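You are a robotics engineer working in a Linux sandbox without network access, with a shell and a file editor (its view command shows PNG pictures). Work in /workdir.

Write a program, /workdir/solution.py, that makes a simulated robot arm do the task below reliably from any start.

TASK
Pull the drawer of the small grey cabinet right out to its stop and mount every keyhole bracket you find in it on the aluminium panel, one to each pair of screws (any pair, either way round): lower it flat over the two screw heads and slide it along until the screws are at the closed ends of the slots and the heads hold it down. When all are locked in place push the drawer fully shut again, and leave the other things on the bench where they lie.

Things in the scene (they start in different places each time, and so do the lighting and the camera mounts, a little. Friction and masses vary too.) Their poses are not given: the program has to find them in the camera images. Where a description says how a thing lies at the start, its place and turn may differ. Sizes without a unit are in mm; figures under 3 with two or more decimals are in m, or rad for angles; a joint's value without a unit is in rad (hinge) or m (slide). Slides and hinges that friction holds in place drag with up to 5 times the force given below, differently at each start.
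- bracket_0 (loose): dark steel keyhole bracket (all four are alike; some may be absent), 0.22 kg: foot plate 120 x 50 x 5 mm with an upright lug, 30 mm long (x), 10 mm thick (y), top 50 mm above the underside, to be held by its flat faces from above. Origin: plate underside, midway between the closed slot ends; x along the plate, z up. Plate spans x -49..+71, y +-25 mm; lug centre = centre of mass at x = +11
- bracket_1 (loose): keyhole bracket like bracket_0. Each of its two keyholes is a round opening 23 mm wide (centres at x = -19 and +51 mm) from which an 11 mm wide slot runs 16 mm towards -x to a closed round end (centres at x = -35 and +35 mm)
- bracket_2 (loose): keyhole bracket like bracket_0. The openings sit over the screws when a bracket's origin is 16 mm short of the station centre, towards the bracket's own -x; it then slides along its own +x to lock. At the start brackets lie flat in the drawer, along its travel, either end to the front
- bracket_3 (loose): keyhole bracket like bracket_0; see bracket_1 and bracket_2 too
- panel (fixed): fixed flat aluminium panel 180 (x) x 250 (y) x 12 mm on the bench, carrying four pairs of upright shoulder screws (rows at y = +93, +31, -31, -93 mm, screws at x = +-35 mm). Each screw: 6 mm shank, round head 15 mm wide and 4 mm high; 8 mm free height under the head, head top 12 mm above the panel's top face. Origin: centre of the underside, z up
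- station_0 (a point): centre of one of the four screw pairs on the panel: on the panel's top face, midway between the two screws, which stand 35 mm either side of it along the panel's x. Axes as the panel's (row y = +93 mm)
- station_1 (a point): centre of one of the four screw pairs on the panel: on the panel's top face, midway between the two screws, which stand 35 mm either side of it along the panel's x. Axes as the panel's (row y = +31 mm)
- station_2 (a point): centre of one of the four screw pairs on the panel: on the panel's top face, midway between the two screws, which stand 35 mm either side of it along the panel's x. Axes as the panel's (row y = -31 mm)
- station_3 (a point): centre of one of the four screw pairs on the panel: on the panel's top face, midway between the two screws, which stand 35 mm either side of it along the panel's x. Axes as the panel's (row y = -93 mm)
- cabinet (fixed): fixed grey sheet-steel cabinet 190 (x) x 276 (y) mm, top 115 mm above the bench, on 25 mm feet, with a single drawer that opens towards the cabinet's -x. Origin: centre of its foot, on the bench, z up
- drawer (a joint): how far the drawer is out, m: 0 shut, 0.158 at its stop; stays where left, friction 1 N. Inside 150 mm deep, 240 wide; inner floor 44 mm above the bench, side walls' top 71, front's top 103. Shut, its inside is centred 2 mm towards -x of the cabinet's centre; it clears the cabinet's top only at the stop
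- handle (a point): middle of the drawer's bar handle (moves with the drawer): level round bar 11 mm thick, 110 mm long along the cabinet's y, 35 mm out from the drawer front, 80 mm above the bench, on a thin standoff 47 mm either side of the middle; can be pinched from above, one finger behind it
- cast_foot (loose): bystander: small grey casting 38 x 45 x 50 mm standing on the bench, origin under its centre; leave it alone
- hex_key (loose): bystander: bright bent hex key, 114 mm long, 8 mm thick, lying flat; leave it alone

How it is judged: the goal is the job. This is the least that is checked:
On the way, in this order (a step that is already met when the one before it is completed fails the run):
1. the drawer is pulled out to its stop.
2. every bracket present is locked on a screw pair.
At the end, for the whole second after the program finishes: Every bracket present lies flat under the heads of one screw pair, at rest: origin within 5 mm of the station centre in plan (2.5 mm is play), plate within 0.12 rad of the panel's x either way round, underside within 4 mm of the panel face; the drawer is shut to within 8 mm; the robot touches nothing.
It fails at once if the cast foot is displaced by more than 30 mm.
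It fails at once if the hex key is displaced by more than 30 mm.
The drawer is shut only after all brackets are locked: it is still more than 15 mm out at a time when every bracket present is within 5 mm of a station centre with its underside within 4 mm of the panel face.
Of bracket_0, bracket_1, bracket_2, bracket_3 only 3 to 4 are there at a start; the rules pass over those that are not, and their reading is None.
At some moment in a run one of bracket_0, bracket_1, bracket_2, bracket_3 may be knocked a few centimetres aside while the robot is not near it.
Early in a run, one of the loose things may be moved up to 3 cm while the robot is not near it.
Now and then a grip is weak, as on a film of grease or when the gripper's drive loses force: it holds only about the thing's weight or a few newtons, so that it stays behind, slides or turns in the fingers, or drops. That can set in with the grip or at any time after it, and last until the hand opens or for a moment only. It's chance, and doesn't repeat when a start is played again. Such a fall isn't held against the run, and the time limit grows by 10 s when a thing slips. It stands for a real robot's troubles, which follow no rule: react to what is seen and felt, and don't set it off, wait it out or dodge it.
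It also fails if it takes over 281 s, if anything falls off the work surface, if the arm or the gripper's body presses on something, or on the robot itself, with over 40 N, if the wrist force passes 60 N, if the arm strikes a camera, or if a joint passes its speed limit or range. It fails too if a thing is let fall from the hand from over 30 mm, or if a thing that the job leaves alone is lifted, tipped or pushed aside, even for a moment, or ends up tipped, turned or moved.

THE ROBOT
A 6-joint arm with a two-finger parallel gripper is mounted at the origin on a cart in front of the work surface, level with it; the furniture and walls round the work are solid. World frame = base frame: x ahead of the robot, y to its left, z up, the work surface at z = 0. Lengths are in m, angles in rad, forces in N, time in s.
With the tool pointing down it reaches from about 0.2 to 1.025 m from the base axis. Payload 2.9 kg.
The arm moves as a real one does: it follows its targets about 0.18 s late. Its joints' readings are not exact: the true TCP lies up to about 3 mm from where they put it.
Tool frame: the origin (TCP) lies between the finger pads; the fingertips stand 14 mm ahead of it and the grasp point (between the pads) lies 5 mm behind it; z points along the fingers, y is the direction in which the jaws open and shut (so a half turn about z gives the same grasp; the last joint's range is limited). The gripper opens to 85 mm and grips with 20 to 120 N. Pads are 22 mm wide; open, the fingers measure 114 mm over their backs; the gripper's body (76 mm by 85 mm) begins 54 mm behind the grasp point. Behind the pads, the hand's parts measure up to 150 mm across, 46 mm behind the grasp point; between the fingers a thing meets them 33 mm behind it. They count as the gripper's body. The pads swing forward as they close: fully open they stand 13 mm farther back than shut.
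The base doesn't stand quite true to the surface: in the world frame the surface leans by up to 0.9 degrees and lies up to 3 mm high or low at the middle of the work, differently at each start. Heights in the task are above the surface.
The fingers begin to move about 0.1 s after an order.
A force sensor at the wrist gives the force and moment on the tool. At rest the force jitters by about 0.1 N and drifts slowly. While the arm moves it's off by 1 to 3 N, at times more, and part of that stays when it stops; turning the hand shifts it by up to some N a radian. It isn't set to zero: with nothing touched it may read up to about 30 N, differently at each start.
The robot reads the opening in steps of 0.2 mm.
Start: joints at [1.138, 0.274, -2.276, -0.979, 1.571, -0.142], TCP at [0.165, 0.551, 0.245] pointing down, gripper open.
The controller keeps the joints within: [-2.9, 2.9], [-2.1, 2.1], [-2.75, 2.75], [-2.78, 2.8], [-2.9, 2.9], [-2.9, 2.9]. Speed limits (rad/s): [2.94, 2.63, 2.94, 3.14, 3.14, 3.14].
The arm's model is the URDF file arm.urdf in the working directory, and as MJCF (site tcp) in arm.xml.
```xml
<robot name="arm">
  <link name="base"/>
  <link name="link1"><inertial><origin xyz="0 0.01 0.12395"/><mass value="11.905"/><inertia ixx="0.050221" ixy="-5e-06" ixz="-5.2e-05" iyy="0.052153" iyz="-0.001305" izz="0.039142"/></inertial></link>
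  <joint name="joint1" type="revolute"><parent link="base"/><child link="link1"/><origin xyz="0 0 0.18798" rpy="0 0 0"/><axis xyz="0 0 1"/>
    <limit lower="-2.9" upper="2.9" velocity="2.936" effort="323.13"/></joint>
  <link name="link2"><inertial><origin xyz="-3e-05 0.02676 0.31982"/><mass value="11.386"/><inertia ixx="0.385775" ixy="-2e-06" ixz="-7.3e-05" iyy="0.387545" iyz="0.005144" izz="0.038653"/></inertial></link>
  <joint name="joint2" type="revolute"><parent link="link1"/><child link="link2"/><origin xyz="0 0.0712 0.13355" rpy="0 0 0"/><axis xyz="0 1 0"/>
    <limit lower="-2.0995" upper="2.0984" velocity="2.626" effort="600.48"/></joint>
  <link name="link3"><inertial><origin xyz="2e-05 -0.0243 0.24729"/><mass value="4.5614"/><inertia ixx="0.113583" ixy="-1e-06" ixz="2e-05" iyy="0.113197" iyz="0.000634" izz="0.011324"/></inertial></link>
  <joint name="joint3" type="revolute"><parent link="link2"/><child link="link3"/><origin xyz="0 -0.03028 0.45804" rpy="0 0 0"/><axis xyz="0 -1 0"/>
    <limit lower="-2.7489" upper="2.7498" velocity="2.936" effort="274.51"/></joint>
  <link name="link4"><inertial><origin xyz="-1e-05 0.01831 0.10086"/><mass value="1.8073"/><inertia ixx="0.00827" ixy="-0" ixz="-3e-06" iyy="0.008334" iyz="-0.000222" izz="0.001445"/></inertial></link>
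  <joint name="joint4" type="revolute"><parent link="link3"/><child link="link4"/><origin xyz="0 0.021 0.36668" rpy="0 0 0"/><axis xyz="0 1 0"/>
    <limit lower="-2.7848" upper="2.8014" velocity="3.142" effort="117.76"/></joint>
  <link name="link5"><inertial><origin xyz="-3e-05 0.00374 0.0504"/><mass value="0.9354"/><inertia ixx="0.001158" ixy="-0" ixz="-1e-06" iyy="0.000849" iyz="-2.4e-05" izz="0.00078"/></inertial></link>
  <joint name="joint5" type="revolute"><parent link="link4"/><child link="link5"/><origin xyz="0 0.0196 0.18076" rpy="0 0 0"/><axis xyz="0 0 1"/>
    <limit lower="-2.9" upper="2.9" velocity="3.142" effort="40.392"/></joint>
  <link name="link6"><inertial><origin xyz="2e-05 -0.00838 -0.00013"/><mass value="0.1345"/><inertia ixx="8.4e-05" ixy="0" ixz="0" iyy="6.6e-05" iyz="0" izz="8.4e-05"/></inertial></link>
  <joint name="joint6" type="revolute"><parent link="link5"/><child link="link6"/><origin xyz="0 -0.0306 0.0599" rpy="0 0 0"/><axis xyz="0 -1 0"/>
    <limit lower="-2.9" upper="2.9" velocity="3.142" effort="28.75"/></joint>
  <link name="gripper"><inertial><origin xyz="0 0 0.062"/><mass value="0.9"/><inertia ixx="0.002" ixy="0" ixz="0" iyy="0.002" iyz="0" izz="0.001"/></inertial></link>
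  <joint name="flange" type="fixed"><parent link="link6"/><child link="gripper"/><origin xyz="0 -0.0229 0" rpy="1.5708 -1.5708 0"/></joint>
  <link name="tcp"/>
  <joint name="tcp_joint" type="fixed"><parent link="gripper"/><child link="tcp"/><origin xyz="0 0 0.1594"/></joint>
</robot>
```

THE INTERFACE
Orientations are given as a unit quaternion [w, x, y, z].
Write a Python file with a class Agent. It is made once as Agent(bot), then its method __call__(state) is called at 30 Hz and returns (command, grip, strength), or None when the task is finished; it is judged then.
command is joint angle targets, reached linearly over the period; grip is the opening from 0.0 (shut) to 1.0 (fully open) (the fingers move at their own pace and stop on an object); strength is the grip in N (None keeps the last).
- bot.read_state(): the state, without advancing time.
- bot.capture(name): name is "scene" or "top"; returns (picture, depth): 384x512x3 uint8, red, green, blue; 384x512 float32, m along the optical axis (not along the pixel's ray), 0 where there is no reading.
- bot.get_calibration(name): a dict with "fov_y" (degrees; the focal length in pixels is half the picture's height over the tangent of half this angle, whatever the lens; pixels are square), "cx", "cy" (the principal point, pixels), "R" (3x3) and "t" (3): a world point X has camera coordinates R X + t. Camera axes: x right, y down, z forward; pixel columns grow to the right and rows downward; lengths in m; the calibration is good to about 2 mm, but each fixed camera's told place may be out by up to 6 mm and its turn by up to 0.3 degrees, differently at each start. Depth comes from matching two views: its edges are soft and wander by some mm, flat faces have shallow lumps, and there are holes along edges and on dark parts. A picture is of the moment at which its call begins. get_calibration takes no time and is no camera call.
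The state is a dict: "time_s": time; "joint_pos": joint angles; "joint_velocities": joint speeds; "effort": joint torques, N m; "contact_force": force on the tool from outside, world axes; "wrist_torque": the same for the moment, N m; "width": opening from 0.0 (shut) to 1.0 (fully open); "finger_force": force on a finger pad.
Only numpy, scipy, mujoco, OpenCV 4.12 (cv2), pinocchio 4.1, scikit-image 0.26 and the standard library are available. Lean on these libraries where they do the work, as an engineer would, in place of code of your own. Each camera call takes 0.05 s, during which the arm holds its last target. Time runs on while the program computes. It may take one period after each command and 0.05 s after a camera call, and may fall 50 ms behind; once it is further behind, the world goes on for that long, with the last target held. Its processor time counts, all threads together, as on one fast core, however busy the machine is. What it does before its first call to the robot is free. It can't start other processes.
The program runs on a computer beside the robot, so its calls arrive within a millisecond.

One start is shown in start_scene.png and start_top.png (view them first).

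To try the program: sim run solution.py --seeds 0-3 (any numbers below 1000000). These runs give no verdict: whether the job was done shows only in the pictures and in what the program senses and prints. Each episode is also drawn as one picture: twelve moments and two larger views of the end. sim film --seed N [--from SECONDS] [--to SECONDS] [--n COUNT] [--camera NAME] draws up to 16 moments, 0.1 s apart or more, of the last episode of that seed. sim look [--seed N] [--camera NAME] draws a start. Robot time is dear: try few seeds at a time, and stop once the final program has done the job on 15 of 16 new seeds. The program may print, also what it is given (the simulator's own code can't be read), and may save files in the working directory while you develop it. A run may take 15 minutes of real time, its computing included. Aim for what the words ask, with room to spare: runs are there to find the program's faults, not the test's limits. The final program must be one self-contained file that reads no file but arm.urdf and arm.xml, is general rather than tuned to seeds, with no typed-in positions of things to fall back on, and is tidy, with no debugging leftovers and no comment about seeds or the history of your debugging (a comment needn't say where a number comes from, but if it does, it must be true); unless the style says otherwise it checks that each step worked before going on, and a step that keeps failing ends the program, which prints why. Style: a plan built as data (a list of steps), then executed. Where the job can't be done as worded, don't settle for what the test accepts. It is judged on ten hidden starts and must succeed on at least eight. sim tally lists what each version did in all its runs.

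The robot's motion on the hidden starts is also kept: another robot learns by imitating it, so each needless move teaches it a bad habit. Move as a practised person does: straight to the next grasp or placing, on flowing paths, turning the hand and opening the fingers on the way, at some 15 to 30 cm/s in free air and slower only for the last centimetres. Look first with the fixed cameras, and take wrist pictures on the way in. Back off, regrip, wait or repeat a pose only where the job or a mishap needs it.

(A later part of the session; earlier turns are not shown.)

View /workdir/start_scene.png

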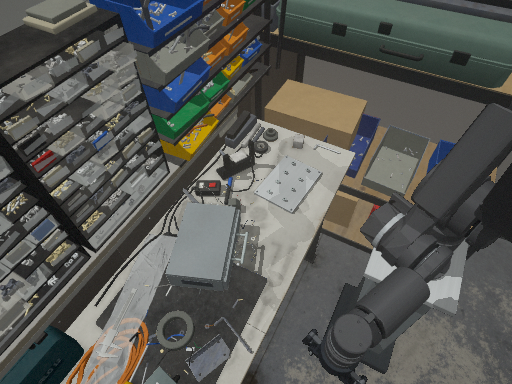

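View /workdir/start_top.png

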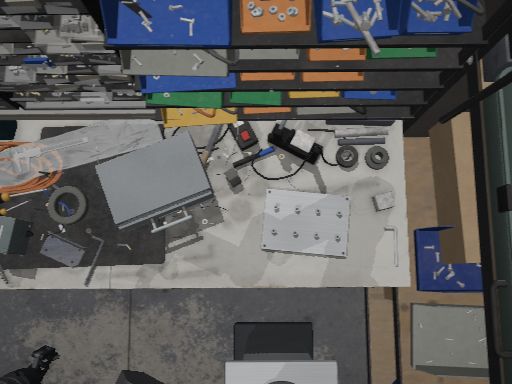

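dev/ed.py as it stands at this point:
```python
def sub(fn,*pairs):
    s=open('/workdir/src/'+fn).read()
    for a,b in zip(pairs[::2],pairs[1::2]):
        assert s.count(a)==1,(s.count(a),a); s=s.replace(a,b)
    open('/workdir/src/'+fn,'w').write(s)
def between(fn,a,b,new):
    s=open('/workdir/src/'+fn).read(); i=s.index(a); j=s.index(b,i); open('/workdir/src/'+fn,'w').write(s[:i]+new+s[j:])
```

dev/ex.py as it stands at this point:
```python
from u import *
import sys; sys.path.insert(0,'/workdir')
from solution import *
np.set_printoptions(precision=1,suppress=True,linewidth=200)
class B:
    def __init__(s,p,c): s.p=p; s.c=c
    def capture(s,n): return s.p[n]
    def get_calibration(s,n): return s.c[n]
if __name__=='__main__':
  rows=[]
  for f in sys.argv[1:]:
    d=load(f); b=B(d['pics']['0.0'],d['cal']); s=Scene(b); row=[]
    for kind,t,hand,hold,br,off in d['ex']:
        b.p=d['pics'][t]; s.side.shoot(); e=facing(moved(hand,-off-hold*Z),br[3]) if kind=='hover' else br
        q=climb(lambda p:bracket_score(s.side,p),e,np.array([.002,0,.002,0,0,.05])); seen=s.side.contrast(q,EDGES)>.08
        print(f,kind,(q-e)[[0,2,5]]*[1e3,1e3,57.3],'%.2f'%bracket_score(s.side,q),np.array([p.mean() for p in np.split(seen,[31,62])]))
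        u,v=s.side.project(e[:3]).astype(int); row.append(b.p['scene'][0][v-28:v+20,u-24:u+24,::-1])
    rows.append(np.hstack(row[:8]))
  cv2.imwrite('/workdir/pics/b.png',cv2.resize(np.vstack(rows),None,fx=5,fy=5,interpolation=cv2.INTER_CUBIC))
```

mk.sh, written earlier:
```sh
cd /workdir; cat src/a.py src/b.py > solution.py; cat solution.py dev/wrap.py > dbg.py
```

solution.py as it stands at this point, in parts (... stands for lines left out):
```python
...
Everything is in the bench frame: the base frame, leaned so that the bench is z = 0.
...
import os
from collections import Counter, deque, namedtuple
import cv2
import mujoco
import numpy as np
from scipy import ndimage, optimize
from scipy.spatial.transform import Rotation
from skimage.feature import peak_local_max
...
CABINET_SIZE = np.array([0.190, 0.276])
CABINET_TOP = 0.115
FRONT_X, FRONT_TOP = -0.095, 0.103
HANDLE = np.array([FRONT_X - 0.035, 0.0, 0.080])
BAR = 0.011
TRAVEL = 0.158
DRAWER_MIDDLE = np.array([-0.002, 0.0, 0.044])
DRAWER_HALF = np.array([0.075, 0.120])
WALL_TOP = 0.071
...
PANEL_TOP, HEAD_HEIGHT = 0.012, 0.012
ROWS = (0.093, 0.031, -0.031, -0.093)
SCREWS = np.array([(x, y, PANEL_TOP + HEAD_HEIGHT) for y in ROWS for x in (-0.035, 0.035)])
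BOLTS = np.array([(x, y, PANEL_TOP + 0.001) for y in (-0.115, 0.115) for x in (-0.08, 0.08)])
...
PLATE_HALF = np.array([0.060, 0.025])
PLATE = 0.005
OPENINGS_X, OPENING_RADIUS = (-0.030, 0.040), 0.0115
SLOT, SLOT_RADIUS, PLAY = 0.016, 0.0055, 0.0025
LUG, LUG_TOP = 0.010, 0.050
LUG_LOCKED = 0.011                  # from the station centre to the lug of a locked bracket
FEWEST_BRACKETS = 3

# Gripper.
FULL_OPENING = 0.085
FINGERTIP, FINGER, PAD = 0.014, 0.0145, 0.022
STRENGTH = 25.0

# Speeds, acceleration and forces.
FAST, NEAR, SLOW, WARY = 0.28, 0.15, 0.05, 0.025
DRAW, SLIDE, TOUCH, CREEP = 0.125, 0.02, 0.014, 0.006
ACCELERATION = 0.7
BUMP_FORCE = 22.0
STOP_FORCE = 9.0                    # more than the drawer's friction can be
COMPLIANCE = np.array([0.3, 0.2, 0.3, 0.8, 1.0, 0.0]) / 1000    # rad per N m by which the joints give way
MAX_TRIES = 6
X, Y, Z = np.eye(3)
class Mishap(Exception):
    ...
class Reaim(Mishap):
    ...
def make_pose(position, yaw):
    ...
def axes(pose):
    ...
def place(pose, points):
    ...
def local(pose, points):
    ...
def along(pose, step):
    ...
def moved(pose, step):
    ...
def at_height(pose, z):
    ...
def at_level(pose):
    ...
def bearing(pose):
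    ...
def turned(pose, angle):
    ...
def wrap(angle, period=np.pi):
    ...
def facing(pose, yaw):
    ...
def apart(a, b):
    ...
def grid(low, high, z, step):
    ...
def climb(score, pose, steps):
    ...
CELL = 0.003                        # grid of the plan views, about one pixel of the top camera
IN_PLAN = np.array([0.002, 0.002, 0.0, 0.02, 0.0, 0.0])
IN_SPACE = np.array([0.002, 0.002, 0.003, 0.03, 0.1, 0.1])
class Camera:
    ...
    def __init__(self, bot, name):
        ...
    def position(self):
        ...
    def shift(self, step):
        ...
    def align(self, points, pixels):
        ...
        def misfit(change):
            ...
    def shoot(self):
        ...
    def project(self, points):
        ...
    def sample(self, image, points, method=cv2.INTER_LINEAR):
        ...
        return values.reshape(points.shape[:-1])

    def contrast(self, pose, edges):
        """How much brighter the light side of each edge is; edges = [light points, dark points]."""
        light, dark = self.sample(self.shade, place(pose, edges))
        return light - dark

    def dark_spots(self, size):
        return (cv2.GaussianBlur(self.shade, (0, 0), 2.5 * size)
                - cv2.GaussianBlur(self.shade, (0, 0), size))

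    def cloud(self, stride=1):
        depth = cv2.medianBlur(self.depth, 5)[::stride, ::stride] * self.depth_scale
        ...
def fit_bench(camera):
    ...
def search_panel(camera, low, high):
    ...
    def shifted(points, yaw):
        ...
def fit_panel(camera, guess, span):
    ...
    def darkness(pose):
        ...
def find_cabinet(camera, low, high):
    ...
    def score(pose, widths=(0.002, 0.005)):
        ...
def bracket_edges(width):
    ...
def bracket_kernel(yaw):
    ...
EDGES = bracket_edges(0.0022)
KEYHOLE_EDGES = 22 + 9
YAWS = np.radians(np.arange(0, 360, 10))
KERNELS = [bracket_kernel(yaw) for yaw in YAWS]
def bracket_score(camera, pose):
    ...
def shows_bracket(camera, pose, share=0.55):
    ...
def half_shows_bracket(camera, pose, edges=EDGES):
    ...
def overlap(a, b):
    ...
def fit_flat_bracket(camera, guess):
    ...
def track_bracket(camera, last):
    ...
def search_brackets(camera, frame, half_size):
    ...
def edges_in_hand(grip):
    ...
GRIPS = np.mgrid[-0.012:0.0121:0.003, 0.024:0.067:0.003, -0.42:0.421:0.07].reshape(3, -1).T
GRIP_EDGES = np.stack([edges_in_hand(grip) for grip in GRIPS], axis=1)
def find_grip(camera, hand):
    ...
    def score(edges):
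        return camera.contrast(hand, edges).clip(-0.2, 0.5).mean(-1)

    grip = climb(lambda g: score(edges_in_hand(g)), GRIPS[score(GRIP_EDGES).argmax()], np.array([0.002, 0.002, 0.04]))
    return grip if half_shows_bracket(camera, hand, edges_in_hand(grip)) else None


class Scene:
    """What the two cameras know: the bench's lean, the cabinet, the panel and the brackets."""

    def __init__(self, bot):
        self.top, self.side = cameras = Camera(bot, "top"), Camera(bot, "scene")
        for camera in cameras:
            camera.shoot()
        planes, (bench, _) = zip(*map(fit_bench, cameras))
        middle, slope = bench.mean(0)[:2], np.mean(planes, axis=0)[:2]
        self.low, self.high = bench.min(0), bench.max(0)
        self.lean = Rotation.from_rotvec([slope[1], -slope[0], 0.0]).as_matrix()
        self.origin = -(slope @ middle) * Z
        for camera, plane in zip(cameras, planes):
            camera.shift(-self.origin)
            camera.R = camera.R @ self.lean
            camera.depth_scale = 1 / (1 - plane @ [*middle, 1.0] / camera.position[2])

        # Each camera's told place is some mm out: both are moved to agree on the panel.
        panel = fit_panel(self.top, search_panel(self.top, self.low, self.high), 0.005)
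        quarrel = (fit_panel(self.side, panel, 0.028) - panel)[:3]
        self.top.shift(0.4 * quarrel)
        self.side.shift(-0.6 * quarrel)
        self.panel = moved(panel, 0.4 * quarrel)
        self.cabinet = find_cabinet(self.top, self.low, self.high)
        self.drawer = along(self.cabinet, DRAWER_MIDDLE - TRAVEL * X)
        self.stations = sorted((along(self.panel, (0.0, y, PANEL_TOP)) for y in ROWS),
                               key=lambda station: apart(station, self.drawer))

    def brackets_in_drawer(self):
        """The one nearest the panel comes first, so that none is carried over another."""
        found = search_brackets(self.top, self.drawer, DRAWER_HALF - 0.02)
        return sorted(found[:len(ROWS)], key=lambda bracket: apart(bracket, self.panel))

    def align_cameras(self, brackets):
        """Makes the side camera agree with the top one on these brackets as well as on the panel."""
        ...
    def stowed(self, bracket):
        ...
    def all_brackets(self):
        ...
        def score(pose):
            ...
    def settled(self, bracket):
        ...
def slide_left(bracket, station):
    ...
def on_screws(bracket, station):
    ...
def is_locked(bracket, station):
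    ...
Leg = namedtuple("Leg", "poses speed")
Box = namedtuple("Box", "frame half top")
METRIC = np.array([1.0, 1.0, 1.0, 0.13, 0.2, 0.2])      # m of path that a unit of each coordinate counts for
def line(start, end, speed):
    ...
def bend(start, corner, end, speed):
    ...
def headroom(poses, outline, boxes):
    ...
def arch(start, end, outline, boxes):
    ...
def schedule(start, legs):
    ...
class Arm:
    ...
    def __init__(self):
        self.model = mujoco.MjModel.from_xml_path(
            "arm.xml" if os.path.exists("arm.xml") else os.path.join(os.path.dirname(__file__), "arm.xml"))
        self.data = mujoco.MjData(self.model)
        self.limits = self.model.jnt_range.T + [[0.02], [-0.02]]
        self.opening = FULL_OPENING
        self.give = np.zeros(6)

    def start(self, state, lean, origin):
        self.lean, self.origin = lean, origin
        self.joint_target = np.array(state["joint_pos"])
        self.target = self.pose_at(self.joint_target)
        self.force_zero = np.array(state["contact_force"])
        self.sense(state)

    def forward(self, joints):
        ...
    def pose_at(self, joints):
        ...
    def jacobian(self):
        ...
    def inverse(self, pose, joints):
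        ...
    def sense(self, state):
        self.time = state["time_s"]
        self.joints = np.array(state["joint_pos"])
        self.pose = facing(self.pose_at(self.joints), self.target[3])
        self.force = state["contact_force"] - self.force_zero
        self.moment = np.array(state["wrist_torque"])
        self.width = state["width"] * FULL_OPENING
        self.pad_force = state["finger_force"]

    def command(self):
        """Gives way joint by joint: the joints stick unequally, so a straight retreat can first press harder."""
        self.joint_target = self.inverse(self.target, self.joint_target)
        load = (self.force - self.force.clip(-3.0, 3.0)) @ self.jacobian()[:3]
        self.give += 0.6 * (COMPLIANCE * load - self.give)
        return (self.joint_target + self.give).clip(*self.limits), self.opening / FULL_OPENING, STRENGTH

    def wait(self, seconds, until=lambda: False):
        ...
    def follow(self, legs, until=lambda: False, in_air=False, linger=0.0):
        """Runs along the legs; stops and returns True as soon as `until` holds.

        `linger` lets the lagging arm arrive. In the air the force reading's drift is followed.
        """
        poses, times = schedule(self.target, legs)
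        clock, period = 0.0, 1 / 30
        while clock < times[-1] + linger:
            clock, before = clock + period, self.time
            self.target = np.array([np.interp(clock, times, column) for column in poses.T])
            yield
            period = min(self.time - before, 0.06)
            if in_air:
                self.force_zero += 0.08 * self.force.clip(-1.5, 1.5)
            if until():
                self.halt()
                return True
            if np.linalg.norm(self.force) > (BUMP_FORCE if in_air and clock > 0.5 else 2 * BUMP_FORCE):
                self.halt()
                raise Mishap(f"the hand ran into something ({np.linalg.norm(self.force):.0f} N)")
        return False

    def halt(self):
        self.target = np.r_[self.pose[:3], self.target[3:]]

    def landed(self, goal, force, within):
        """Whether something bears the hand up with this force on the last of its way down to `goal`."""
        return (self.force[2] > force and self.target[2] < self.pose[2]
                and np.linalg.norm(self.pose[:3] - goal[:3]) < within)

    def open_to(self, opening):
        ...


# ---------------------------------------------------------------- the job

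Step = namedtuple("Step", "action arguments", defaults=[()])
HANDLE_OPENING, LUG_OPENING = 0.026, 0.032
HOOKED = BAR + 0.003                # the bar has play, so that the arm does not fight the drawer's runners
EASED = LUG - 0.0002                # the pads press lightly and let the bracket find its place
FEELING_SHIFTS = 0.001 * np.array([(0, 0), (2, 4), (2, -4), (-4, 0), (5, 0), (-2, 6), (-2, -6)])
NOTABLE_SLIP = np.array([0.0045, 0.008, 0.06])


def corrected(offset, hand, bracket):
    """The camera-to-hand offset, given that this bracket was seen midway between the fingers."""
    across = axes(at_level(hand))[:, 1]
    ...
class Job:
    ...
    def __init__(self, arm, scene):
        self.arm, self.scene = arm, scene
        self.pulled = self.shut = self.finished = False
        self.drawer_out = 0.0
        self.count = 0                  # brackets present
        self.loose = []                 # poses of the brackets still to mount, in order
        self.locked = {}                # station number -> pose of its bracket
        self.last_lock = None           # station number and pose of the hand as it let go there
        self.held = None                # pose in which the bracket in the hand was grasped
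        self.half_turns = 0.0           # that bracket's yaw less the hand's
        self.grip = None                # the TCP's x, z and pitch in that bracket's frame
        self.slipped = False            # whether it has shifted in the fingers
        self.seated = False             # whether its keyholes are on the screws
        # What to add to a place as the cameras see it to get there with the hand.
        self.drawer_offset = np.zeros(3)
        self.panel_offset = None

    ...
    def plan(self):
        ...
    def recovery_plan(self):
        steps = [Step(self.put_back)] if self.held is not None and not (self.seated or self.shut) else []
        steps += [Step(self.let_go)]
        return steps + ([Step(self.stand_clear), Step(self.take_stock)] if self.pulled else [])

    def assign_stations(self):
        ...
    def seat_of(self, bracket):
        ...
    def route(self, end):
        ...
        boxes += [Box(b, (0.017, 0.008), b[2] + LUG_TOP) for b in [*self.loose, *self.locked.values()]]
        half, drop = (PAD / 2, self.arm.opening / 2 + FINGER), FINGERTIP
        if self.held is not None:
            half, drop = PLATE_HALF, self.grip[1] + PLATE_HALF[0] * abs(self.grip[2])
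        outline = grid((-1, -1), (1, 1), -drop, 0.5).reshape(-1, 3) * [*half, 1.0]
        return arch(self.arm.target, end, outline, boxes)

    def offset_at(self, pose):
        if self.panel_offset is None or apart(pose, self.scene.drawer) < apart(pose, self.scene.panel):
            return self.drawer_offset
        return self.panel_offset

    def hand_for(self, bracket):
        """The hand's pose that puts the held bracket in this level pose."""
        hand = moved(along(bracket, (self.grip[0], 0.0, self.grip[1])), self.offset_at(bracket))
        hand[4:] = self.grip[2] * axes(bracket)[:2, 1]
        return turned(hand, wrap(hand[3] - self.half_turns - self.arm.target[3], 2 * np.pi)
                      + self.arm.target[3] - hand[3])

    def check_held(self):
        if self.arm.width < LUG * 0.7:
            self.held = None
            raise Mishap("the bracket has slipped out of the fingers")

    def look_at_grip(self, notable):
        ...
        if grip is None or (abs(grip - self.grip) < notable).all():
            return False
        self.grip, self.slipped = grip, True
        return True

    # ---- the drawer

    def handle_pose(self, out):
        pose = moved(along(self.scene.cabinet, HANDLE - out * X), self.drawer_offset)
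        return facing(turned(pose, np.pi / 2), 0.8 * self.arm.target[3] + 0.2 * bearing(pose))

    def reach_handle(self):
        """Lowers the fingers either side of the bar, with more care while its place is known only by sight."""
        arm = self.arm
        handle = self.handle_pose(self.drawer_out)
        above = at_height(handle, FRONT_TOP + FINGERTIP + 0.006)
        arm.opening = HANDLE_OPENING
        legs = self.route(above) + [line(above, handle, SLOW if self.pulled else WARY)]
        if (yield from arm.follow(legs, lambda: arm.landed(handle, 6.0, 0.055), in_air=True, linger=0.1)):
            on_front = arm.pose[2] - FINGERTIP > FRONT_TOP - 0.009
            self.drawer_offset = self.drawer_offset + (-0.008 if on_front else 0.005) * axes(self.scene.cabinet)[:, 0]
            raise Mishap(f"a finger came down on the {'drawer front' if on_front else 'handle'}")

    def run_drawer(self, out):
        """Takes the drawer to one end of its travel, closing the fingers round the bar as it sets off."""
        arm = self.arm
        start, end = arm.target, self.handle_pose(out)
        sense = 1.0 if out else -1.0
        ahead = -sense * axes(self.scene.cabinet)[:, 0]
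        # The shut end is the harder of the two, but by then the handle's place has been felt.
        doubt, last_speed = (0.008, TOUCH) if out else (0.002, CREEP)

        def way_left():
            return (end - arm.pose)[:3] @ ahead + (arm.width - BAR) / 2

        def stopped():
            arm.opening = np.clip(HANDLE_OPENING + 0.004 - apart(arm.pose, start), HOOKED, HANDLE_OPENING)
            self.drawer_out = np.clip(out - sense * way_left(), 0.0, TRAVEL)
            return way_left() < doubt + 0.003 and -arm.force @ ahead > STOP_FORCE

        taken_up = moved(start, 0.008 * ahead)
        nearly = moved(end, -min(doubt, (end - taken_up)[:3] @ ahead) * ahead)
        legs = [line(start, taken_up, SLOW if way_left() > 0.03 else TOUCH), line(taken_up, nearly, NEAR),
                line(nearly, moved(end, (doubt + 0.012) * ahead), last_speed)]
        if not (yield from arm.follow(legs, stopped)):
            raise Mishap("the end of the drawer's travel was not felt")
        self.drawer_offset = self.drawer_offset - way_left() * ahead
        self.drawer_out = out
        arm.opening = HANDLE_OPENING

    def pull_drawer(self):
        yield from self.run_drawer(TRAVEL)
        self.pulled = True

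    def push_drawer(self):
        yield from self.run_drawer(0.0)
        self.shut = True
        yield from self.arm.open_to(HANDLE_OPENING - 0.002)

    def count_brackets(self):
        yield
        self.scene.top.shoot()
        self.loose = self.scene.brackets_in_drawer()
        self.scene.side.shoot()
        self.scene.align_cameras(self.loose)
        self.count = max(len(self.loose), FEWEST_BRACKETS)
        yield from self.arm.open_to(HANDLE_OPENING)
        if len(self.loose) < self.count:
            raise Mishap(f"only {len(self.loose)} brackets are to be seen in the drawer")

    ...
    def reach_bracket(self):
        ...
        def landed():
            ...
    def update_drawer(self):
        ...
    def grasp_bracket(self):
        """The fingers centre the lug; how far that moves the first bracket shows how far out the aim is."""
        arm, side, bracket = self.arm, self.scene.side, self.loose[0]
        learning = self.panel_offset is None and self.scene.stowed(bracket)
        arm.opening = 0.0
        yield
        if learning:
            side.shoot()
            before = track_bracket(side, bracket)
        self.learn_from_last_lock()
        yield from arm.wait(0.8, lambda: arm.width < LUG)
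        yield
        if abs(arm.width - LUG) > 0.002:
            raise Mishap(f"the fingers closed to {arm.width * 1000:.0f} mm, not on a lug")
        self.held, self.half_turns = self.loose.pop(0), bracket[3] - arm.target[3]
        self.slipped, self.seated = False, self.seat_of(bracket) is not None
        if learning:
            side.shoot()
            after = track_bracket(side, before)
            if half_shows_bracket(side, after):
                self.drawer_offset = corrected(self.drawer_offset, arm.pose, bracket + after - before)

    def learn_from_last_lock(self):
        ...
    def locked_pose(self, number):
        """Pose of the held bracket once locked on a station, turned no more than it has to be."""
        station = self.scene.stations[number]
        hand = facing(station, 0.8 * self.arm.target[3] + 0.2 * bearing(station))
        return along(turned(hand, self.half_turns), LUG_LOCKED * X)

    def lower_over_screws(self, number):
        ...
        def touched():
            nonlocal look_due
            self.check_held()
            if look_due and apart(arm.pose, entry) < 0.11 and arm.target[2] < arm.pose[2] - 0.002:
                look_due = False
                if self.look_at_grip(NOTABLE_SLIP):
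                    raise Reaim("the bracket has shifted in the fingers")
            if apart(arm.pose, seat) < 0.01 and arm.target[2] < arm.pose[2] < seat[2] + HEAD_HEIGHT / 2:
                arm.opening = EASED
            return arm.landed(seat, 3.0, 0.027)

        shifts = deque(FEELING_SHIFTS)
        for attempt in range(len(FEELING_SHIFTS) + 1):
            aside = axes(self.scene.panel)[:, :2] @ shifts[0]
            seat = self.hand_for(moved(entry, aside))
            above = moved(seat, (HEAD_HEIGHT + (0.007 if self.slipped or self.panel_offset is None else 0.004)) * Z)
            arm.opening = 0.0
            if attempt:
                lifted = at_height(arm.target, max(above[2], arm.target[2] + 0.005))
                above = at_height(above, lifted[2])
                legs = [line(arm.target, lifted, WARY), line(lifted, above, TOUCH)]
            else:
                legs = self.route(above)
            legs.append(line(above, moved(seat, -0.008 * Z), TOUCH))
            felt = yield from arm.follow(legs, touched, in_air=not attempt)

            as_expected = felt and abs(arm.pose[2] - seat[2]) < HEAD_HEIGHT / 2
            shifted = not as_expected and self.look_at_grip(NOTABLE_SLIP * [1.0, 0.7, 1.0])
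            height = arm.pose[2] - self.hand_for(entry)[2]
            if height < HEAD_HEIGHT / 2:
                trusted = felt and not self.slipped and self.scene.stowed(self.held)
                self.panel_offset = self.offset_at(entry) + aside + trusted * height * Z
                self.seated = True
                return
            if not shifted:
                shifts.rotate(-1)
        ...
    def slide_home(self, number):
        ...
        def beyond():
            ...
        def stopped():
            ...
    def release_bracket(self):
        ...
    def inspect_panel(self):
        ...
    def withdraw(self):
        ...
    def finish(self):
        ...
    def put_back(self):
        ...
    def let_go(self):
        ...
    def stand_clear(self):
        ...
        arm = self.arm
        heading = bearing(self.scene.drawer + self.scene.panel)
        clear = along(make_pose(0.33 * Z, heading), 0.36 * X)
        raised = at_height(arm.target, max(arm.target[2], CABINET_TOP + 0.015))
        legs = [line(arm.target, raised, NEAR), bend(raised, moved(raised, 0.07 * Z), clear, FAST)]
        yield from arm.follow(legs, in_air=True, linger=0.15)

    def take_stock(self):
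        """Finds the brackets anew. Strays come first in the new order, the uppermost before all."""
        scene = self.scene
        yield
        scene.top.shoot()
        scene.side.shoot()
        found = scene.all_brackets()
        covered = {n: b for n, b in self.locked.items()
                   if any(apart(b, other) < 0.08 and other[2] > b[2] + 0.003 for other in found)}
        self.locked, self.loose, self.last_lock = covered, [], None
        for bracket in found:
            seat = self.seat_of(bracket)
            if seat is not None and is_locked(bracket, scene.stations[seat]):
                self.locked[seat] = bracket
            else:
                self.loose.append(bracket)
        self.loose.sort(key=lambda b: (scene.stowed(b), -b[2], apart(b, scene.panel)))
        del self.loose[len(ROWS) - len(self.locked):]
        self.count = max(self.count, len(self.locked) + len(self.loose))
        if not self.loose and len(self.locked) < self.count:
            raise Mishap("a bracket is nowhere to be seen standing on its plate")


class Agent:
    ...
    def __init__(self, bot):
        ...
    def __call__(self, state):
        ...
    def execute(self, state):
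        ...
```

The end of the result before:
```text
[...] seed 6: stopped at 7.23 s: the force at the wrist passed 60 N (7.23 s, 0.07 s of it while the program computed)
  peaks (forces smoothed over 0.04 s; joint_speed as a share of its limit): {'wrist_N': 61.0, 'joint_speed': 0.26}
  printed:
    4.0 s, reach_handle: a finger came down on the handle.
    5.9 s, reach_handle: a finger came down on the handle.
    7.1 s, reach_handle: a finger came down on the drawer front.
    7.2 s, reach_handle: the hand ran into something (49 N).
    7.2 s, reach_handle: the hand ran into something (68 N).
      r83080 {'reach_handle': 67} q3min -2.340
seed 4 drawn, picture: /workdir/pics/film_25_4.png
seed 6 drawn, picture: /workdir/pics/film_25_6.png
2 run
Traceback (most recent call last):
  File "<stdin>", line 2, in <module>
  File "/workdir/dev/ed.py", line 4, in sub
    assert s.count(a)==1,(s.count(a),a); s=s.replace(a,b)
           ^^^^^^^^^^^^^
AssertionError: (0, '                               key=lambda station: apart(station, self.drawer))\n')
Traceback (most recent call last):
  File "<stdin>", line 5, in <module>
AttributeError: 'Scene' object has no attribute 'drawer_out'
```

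```bash
cd /workdir; rm -r src; echo 'cd /workdir; cat solution.py dev/wrap.py > dbg.py' > dev/mk.sh; cat > dev/ed.py <<'E'
F='/workdir/solution.py'; BAD=[]
def sub(*pairs):
    s=open(F).read()
    for a,b in zip(pairs[::2],pairs[1::2]):
        if s.count(a)!=1: print('FAILED',s.count(a),repr(a)); BAD.append(a)
        else: s=s.replace(a,b)
    open(F,'w').write(s)
def between(a,b,new):
    s=open(F).read(); i=s.index(a); j=s.index(b,i); open(F,'w').write(s[:i]+new+s[j:])
E
cd dev; set -e; python3 - <<'E'
from ed import *
sub("(COMPLIANCE * load - self.give)","(self.softness * COMPLIANCE * load - self.give)","        self.give = np.zeros(6)\n","        self.softness = 1.0\n        self.give = np.zeros(6)\n",
"    def landed(self",'''    def ease_off(self):
        """Gives way to whatever the hand has run into."""
        self.softness = 3.0
        yield from self.wait(0.5, lambda: np.linalg.norm(self.force) < 3.0)
        self.softness = 1.0

    def landed(self''','''                               key=lambda station: apart(station, self.drawer))
''','''                               key=lambda station: apart(station, self.drawer))
        self.front_shades = self.top.sample(self.top.shade, place(self.cabinet, FRONT_AND_BAR))

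    def drawer_out(self):
        """How far out the top camera's latest picture shows the front and handle that it saw at the start."""
        outs = np.linspace(0.0, TRAVEL, 159)
        shades = self.top.sample(self.top.shade, place(self.cabinet, FRONT_AND_BAR - outs[:, None, None] * X))
        return outs[abs(shades - self.front_shades).clip(0.0, 0.2).mean(1).argmin()]
''',"class Scene:",'''FRONT_AND_BAR = np.vstack([
    *grid((FRONT_X + 0.001, -0.13), (FRONT_X + 0.013, 0.13), FRONT_TOP, CELL),
    *grid((HANDLE[0] - 0.003, -0.054), (HANDLE[0] + 0.003, 0.054), HANDLE[2], CELL / 2)])


class Scene:''')
between("    def handle_pose","    def pull_drawer",'''    def handle_pose(self, out):
        """Only the ends of the pads reach the bar: lower down a knuckle would meet the drawer front."""
        pose = moved(along(self.scene.cabinet, HANDLE + (-out, 0.0, 0.004)), self.drawer_offset)
        return self.least_turn(turned(pose, np.pi / 2))

    def reach_handle(self):
        """Lowers the fingers either side of the bar, with more care while its place is known only by sight."""
        arm = self.arm
        handle = moved(self.handle_pose(self.drawer_out), 0.005 * Z)
        above = at_height(handle, FRONT_TOP + FINGERTIP + 0.008)
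        arm.opening = HANDLE_OPENING
        legs = self.route(above) + [line(above, handle, SLOW if self.pulled else WARY)]
        if (yield from arm.follow(legs, lambda: arm.landed(handle, 5.0, 0.05), in_air=True, linger=0.1)):
            if self.drawer_out:
                self.drawer_lost = True
            else:
                # Only the rear finger on the bar means too far out; the moment tells which finger it was.
                inward, sideways, _ = axes(self.scene.cabinet).T
                too_far_out = (arm.tip_moment @ sideways < 0 and arm.force @ inward > -0.5 * arm.force[2]
                               and arm.pose[2] - FINGERTIP < FRONT_TOP - 0.008)
                self.drawer_offset = self.drawer_offset + (0.006 if too_far_out else -0.006) * inward
            raise Mishap("a finger came down on the handle or the drawer front")

    def run_drawer(self, out):
        """Takes the drawer to one end of its travel, closing the fingers round the bar as it sets off."""
        arm = self.arm
        start, end = arm.target, self.handle_pose(out)
        ahead = (-1.0 if out else 1.0) * axes(self.scene.cabinet)[:, 0]
        # The shut end is the harder of the two, but by then the handle's place has been felt.
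        doubt, last_speed = (0.008, TOUCH) if out else (0.002, CREEP)

        def way_left():
            return (end - arm.pose)[:3] @ ahead + (arm.width - BAR) / 2

        def stopped():
            # Closing before the hand has come out would ram a shut drawer.
            closing = apart(arm.pose, start) - 0.004 if out else 2 * apart(arm.target, start)
            arm.opening = np.clip(HANDLE_OPENING - closing, HOOKED, HANDLE_OPENING)
            return way_left() < doubt + 0.003 and -arm.force @ ahead > STOP_FORCE

        taken_up = at_height(moved(start, 0.01 * ahead), start[2] - 0.003)
        nearly = moved(end, -min(doubt, (end - taken_up)[:3] @ ahead) * ahead)
        legs = [line(start, taken_up, SLOW if way_left() > 0.03 else last_speed), line(taken_up, nearly, DRAW),
                line(nearly, moved(end, (doubt + 0.012) * ahead), last_speed)]
        self.drawer_lost = True
        if not (yield from arm.follow(legs, stopped)):
            raise Mishap("the end of the drawer's travel was not felt")
        self.drawer_offset = self.drawer_offset - way_left() * ahead
        self.drawer_out, self.drawer_lost = out, False

''')
sub("        self.drawer_out = 0.0\n","        self.drawer_out, self.drawer_lost = 0.0, False\n",
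"open_to(HANDLE_OPENING - 0.002)","open_to(HANDLE_OPENING - 0.004)",
'''    def count_brackets(self):
''','''    def count_brackets(self):
        """Looks into the drawer while the fingers open."""
        self.arm.opening = HANDLE_OPENING
''',"    def offset_at(",'''    def least_turn(self, pose):
        """Of a hand pose and its half turn, the one nearer the present yaw, favouring the last joint's middle."""
        return facing(pose, 0.8 * self.arm.target[3] + 0.2 * bearing(pose))

    def offset_at(''','''        station = self.scene.stations[number]
        hand = facing(station, 0.8 * self.arm.target[3] + 0.2 * bearing(station))
        return along(turned(hand, self.half_turns), LUG_LOCKED * X)''','''        return along(turned(self.least_turn(self.scene.stations[number]), self.half_turns), LUG_LOCKED * X)''',
'''        return turned(hand, wrap(hand[3] - self.half_turns - self.arm.target[3], 2 * np.pi)
                      + self.arm.target[3] - hand[3])''','''        return turned(hand, -self.half_turns)''',
'''        steps = [Step(self.put_back)] if self.held is not None and not (self.seated or self.shut) else []
        steps += [Step(self.let_go)]
        return steps + ([Step(self.stand_clear), Step(self.take_stock)] if self.pulled else [])
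''','''        steps = [Step(self.arm.ease_off)]
        if self.held is not None and not (self.seated or self.shut):
            steps += [Step(self.put_back)]
        if self.pulled or self.drawer_lost:
            steps += [Step(self.let_go), Step(self.stand_clear)]
        if self.drawer_lost:
            steps += [Step(self.find_drawer)]
        if self.pulled:
            steps += [Step(self.take_stock)]
        return steps
''',"    def take_stock(",'''    def find_drawer(self):
        self.scene.top.shoot()
        self.drawer_out, self.drawer_lost = self.scene.drawer_out(), False
        yield

    def take_stock(''',
"EASED = LUG - 0.0002                # the pads press lightly and let the bracket find its place\n",
"GENTLE = LUG - 0.00035              # the lug slides in the pads before a knock can harm the wrist\nEASED = LUG - 0.0002                # the pads press lightly and let the bracket find its place\n",
'''            if apart(arm.pose, seat) < 0.01 and arm.target[2] < arm.pose[2] < seat[2] + HEAD_HEIGHT / 2:
                arm.opening = EASED
''','''            if apart(arm.pose, seat) < 0.04:
                arm.opening = EASED if arm.pose[2] < seat[2] + HEAD_HEIGHT / 2 else GENTLE
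''',"            arm.opening = 0.0\n            if attempt:","            if attempt:",
"            if not shifted:\n","            yield from arm.ease_off()\n            if not shifted:\n",
"if self.arm.width < LUG * 0.7:","if self.arm.width < LUG * 0.7 or self.arm.pad_force < 0.01:","return arm.landed(seat, 3.0, 0.027)","return arm.landed(seat, 3.0, 0.027) or arm.landed(seat, 7.0, 0.06)",
'''        self.moment = np.array(state["wrist_torque"])
''','''        self.tip_moment = state["wrist_torque"] + np.cross(SENSOR_TO_TIP * Z, self.force) - self.moment_zero
''','''        self.sense(state)
''','''        self.moment_zero = np.array(state["wrist_torque"])
        self.sense(state)
''','''clip(-1.5, 1.5)
''','''clip(-1.5, 1.5)
                self.moment_zero += 0.08 * self.tip_moment
''',"STRENGTH = 25.0","SENSOR_TO_TIP = 0.19\nSTRENGTH = 25.0")
assert not BAD
E
sh mk.sh; python3 - <<'E'
from ex import *
for f in('r19027','r65208','r3803','r97038','r89359','r27292','r78176'):
    d=load(f); b=B(d['pics']['0.0'],d['cal']); s=Scene(b); o=[]
    for k,p in d['pics'].items():
        if 'top' in p: b.p=p; s.top.shoot(); o.append(round(s.drawer_out()*1e3))
    print(f,o)
E
cd ..; sim run dbg.py --seeds 4,6
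```

```text
r19027 [0, 89, 156, 156, 156, 156, 156, 11, 11, 136]
r65208 [0, 156, 157, 157, 156, 157, 157, 6, 157, 157, 156, 157, 6, 6, 0]
r3803 [0, 156, 157, 157, 156, 157, 157, 157, 157, 157, 0, 156, 0]
r97038 [0, 156, 158, 157, 157, 157, 158, 157, 157, 157, 157, 158, 157, 157, 14, 0]
r89359 [0, 112, 156, 156, 156, 156, 156, 156, 156, 156, 156, 156, 156, 156]
r27292 [0, 157, 158, 158, 158, 158, 158, 155, 158, 158, 158, 158]
r78176 [0, 155, 156, 156, 155, 156, 156, 156, 156, 156, 156, 156]
seed 4: ran (37.57 s, 0.12 s of it while the program computed)
  peaks (forces smoothed over 0.04 s; joint_speed as a share of its limit): {'wrist_N': 25.48, 'joint_speed': 0.48}
  printed:
      [6.0 pull_drawer] doff [2.5 0.5 0. ] poff None w 14.0
      [6.1 count_brackets] locked [] loose [[545, 255, 44, 190, 0, 0], [535, 311, 44, 12, 0, 0], [517, 366, 44, 191, 0, 0]]
      [8.8 grasp_bracket] doff [2.  3.1 0. ] poff None w 9.5
         grip [0.4 1.4 1.3]
      [12.5 lower_over_screws] poff [2.  3.1 1.1] h 1.1
      [13.5 slide_home] end [-0.8 -1.6 45.7]
      [16.9 grasp_bracket] doff [2.  3.1 0. ] poff [3.7 1.7 1.1] w 9.5
         grip [-0.7 -2.  -0.2]
      [20.5 lower_over_screws] poff [3.7 1.7 0.8] h 0.8
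      [21.6 slide_home] end [ 0.1  0.1 37.1]
      [25.1 grasp_bracket] doff [2.  3.1 0. ] poff [4.  2.1 0.8] w 9.5
         grip [-0.5 -1.4 -1.2]
      [28.6 lower_over_screws] poff [4.  2.1 0.6] h 0.6
      [29.7 slide_home] end [-0.4  2.  38.2]
      [35.3 push_drawer] doff [2.5 3.2 0. ]
      [36.2 inspect_panel]  2:[ 1.4 -2.8] 0deg q0.92 1:[ 0.8 -0.4] -0deg q0.94 0:[1.  2.2] -1deg q0.92
    Done: 3 brackets locked and the drawer shut.
      r19027 {'count_brackets': 22, 'slide_home': 23, 'release_bracket': 20, 'push_drawer': 24} q3min -2.562
seed 6: ran (46.58 s, 0.09 s of it while the program computed)
  peaks (forces smoothed over 0.04 s; joint_speed as a share of its limit): {'wrist_N': 25.07, 'joint_speed': 0.53}
  printed:
      [6.3 pull_drawer] doff [-3.  -0.9  0. ] poff None w 14.0
      [6.5 count_brackets] locked [] loose [[540, 231, 44, 196, 0, 0], [518, 286, 44, 16, 0, 0], [500, 345, 44, 197, 0, 0], [493, 399, 44, 17, 0, 0]]
      [9.1 grasp_bracket] doff [-4.2  3.2  0. ] poff None w 9.5
         grip [ 1.2 -0.6  0.9]
      [12.7 lower_over_screws] poff [-4.2  3.2  1.5] h 1.5
      [13.9 slide_home] end [ 0.5  0.1 46.9]
      [17.5 grasp_bracket] doff [-4.2  3.2  0. ] poff [-5.2  4.6  1.5] w 9.5
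         grip [-1.4 -0.3 -1.3]
      [21.0 lower_over_screws] poff [-5.2  4.6  1.1] h 1.1
      [22.1 slide_home] end [ 0.  -3.1 36.9]
      [25.8 grasp_bracket] doff [-4.2  3.2  0. ] poff [-5.2  4.1  1.1] w 9.5
         grip [ 0.2 -1.   0.9]
      [29.3 lower_over_screws] poff [-5.2  4.1  0.7] h 0.7
      [30.3 slide_home] end [-0.4  0.3 39.5]
      [33.9 grasp_bracket] doff [-4.2  3.2  0. ] poff [-4.3  3.8  0.7] w 9.5
         grip [-1.4 -1.5 -1. ]
      [37.5 lower_over_screws] poff [-4.3  3.8  0.6] h 0.6
      [38.9 slide_home] end [ 0.2 -0.  42.7]
      [44.3 push_drawer] doff [-3.5  3.4  0. ]
      [45.2 inspect_panel]  3:[2.2 1.4] 0deg q0.88 2:[ 0.4 -2.6] 0deg q0.95 1:[ 1.9 -0.2] -0deg q0.89 0:[0.4 0. ] 0deg q0.94
    Done: 4 brackets locked and the drawer shut.
      r83080 {'count_brackets': 24, 'slide_home': 22, 'release_bracket': 22, 'push_drawer': 20} q3min -2.635
seed 4 drawn, picture: /workdir/pics/film_27_4.png
seed 6 drawn, picture: /workdir/pics/film_27_6.png
2 run
```

```bash
cd /workdir/dev; set -e; python3 - <<'E'
from ed import *
between("        shades = self.top.sample(self.top.shade, place(self.cabinet, FRONT_AND_BAR - outs","\n    def brackets_in_drawer",'''        top, points = self.top, place(self.cabinet, FRONT_AND_BAR - outs[:, None, None] * X)
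        shade_error = abs(top.sample(top.shade, points) - self.front_shades) / 0.2
        depth_error = abs(top.beyond(points)) / 0.03
        return outs[(shade_error.clip(0, 1) + depth_error.clip(0, 1)).mean(1).argmin()]
''')
sub("    def dark_spots",'''    def beyond(self, points):
        """How far behind each point the depth picture puts the surface."""
        return self.sample(self.depth, points, cv2.INTER_NEAREST) * self.depth_scale - points @ self.R[2] - self.t[2]

    def dark_spots''')
E
python3 - <<'E'
from ex import *
for f in('r19027','r65208','r3803','r97038','r89359'):
    d=load(f); b=B(d['pics']['0.0'],d['cal']); s=Scene(b); o=[]
    for k,p in d['pics'].items():
        if 'top' in p: b.p=p; s.top.shoot(); o.append(round(s.drawer_out()*1e3))
    print(f,o)
E
cat > drop.py <<'E'
VERBOSE=True
_S=dict(done=set(),t0=None)
def FAULT(ag,st,r):
    j=REC['job']; a=ag.arm; n=len(j.locked)
    if 'rng' not in _S: _S['rng']=np.random.default_rng(int(abs(REC['cal']['top']['t'][0])*1e7)+SALT); _S['T']=_S['rng'].permutation([.8,1.15,1.5,1.85])+_S['rng'].uniform(0,.35,4)
    if TAG[0]=='lower_over_screws' and n not in _S['done']:
        if _S['t0'] is None: _S['t0']=a.time
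        if a.time-_S['t0']>_S['T'][n]: _S['done'].add(n); _S['until']=a.time+DUR; print('  INJECT %.2f'%a.time,a.pose[:3]*1e3)
    elif TAG[0]!='lower_over_screws': _S['t0']=None
    if a.time<_S.get('until',0): return r[0],.01005/.085,r[2]
    return r
E
cd ..; sh dev/mk.sh; (cat dbg.py; echo 'SALT=0;DUR=.3'; cat dev/drop.py) > dbg_drop.py; sim run dbg_drop.py --seeds 8-10 | grep -v 'grasp_bracket\]\|drawer\]'
```

```text
r19027 [0, 155, 156, 156, 156, 156, 156, 155, 155, 0]
r65208 [0, 156, 157, 157, 156, 157, 157, 156, 157, 157, 156, 157, 6, 156, 0]
r3803 [0, 156, 157, 157, 156, 157, 157, 157, 157, 157, 156, 156, 0]
r97038 [0, 156, 156, 156, 156, 157, 157, 157, 156, 157, 157, 156, 156, 156, 156, 0]
r89359 [0, 112, 156, 156, 156, 156, 156, 156, 156, 156, 156, 156, 156, 156]
seed 8: ran (57.43 s, 0.75 s of it while the program computed)
  peaks (forces smoothed over 0.04 s; joint_speed as a share of its limit): {'wrist_N': 23.69, 'joint_speed': 0.48}
  printed:
      [6.3 count_brackets] locked [] loose [[548, 261, 44, 199, 0, 0], [500, 367, 44, 200, 0, 0], [478, 422, 44, 20, 0, 0]]
      INJECT 10.10 [544.8 203.2 171.8]
      [10.3 lower_over_screws] poff None h 112.6
    10.3 s, lower_over_screws: the bracket has slipped out of the fingers.
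      [12.1 take_stock] locked [] loose [[534, 113, 0, 191, 0, 0], [500, 367, 44, 200, 0, 0], [478, 422, 44, 20, 0, 0]]
         grip [0.5 1.7 0.6]
      [18.8 lower_over_screws] poff [-3.2  4.5  0. ] h 1.0
      [19.9 slide_home] end [-0.7  0.3 41.6]
      INJECT 25.28 [510.4 207.8 164. ]
      [25.5 lower_over_screws] poff [-3.3  1.3  0. ] h 112.1
    25.5 s, lower_over_screws: the bracket has slipped out of the fingers.
      [27.3 take_stock] locked [2] loose [[525, 122, 0, 186, 0, 0], [478, 422, 44, 20, 0, 0]]
         grip [-1.1 -2.9  0. ]
      [33.7 lower_over_screws] poff [-3.3  1.3  0. ] h 0.7
      [34.9 slide_home] end [-0.7 -0.3 42.2]
      INJECT 40.33 [501.  204.2 174.8]
      [40.5 lower_over_screws] poff [-3.3  3.9  0. ] h 116.8
    40.5 s, lower_over_screws: the bracket has slipped out of the fingers.
      [42.3 take_stock] locked [2, 1] loose [[524, 103, 0, 3, 0, 0]]
         grip [-0.1  0.9 -0. ]
      [48.3 lower_over_screws] poff [-3.3  3.9  0. ] h 0.3
      [49.5 slide_home] end [ 0.6 -2.2 36.6]
      [56.1 inspect_panel]  2:[ 1.5 -3. ] 0deg q0.92 1:[1.7 2.4] -0deg q0.89 0:[ 0.6 -1.9] 0deg q0.95
    Done: 3 brackets locked and the drawer shut.
      r76052 {'count_brackets': 21, 'slide_home': 20, 'release_bracket': 17, 'push_drawer': 21} q3min -2.621
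seed 9: stopped at 26.07 s: the force at the wrist passed 60 N (26.07 s, 0.34 s of it while the program computed)
  peaks (forces smoothed over 0.04 s; joint_speed as a share of its limit): {'wrist_N': 63.39, 'joint_speed': 0.48}
  printed:
      [6.5 count_brackets] locked [] loose [[564, 227, 44, 202, 0, 0], [544, 281, 44, 21, 0, 0], [520, 335, 44, 201, 0, 0], [501, 387, 44, 18, 0, 0]]
      INJECT 10.72 [588.3  22.1 153.9]
      [10.9 lower_over_screws] poff None h 84.5
    10.9 s, lower_over_screws: the bracket has slipped out of the fingers.
      [13.1 take_stock] locked [] loose [[501, 387, 45, 18, 8, 4], [575, -37, 12, 198, 0, 0], [544, 281, 44, 21, 0, 0], [520, 335, 44, 201, 0, 0]]
         grip [1.  4.5 1. ]
      [21.4 lower_over_screws] poff [-2.3 -1.6  0. ] h 3.7
      [22.6 slide_home] end [ 2.3 -0.1 49.9]
      [26.0 lower_over_screws] poff [-2.  -2.4  0. ] h 4.9
    26.0 s, lower_over_screws: the hand ran into something (54 N).
seed 10: ran (51.51 s, 0.91 s of it while the program computed)
  peaks (forces smoothed over 0.04 s; joint_speed as a share of its limit): {'wrist_N': 27.75, 'joint_speed': 0.47}
  printed:
      [6.4 count_brackets] locked [] loose [[544, 235, 44, 195, 0, 0], [530, 292, 44, 15, 0, 0], [507, 406, 44, 12, 0, 0]]
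      INJECT 10.53 [542.2  42.6 168.6]
      [10.7 lower_over_screws] poff None h 107.2
    10.7 s, lower_over_screws: the bracket has slipped out of the fingers.
      [12.7 take_stock] locked [] loose [[507, 406, 44, 12, 17, 4], [573, -27, 12, 193, -7, -1], [530, 292, 44, 15, 0, 0]]
    15.3 s, reach_bracket: a finger came down on something beside the lug.
      [17.8 take_stock] locked [] loose [[573, -27, 12, 193, -7, -1], [548, 287, 44, 12, 0, 0], [510, 409, 44, 12, 0, 0]]
         grip [-1.3  1.6 -0.3]
      [24.6 lower_over_screws] poff [-1.7 -0.2  0. ] h 1.3
      [25.6 slide_home] end [-1.4 -0.1 39.6]
      INJECT 31.21 [527.8  71.2 156.4]
      [31.4 lower_over_screws] poff [-1.5 -1.1  0. ] h 95.5
    31.4 s, lower_over_screws: the bracket has slipped out of the fingers.
      [33.5 take_stock] locked [2] loose [[510, 409, 44, 12, 0, 0]]
         grip [1.9 0.8 0.4]
      [40.3 lower_over_screws] poff [-1.5 -1.1  3.5] h 3.5
      [41.5 slide_home] end [ 0.6  0.1 45.9]
      [43.8 take_stock] locked [2, 0] loose []
    43.8 s, take_stock: a bracket is nowhere to be seen standing on its plate.
      [45.0 take_stock] locked [2, 0] loose []
    45.0 s, take_stock: a bracket is nowhere to be seen standing on its plate.
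      [46.2 take_stock] locked [2, 0] loose []
    46.2 s, take_stock: a bracket is nowhere to be seen standing on its plate.
      [47.5 take_stock] locked [2, 0] loose []
    47.5 s, take_stock: a bracket is nowhere to be seen standing on its plate.
      [48.8 take_stock] locked [2, 0] loose []
    48.8 s, take_stock: a bracket is nowhere to be seen standing on its plate.
      [50.0 take_stock] locked [2, 0] loose []
    50.0 s, take_stock: a bracket is nowhere to be seen standing on its plate.
    Giving up: take_stock has failed 6 times.
      r78645 {'count_brackets': 24, 'reach_bracket': 32, 'grasp_bracket': 19, 'lower_over_screws': 14, 'slide_home': 20} q3min -2.606
seed 8 drawn, picture: /workdir/pics/film_30_8.png
seed 9 drawn, picture: /workdir/pics/film_30_9.png
seed 10 drawn, picture: /workdir/pics/film_30_10.png
3 run
```

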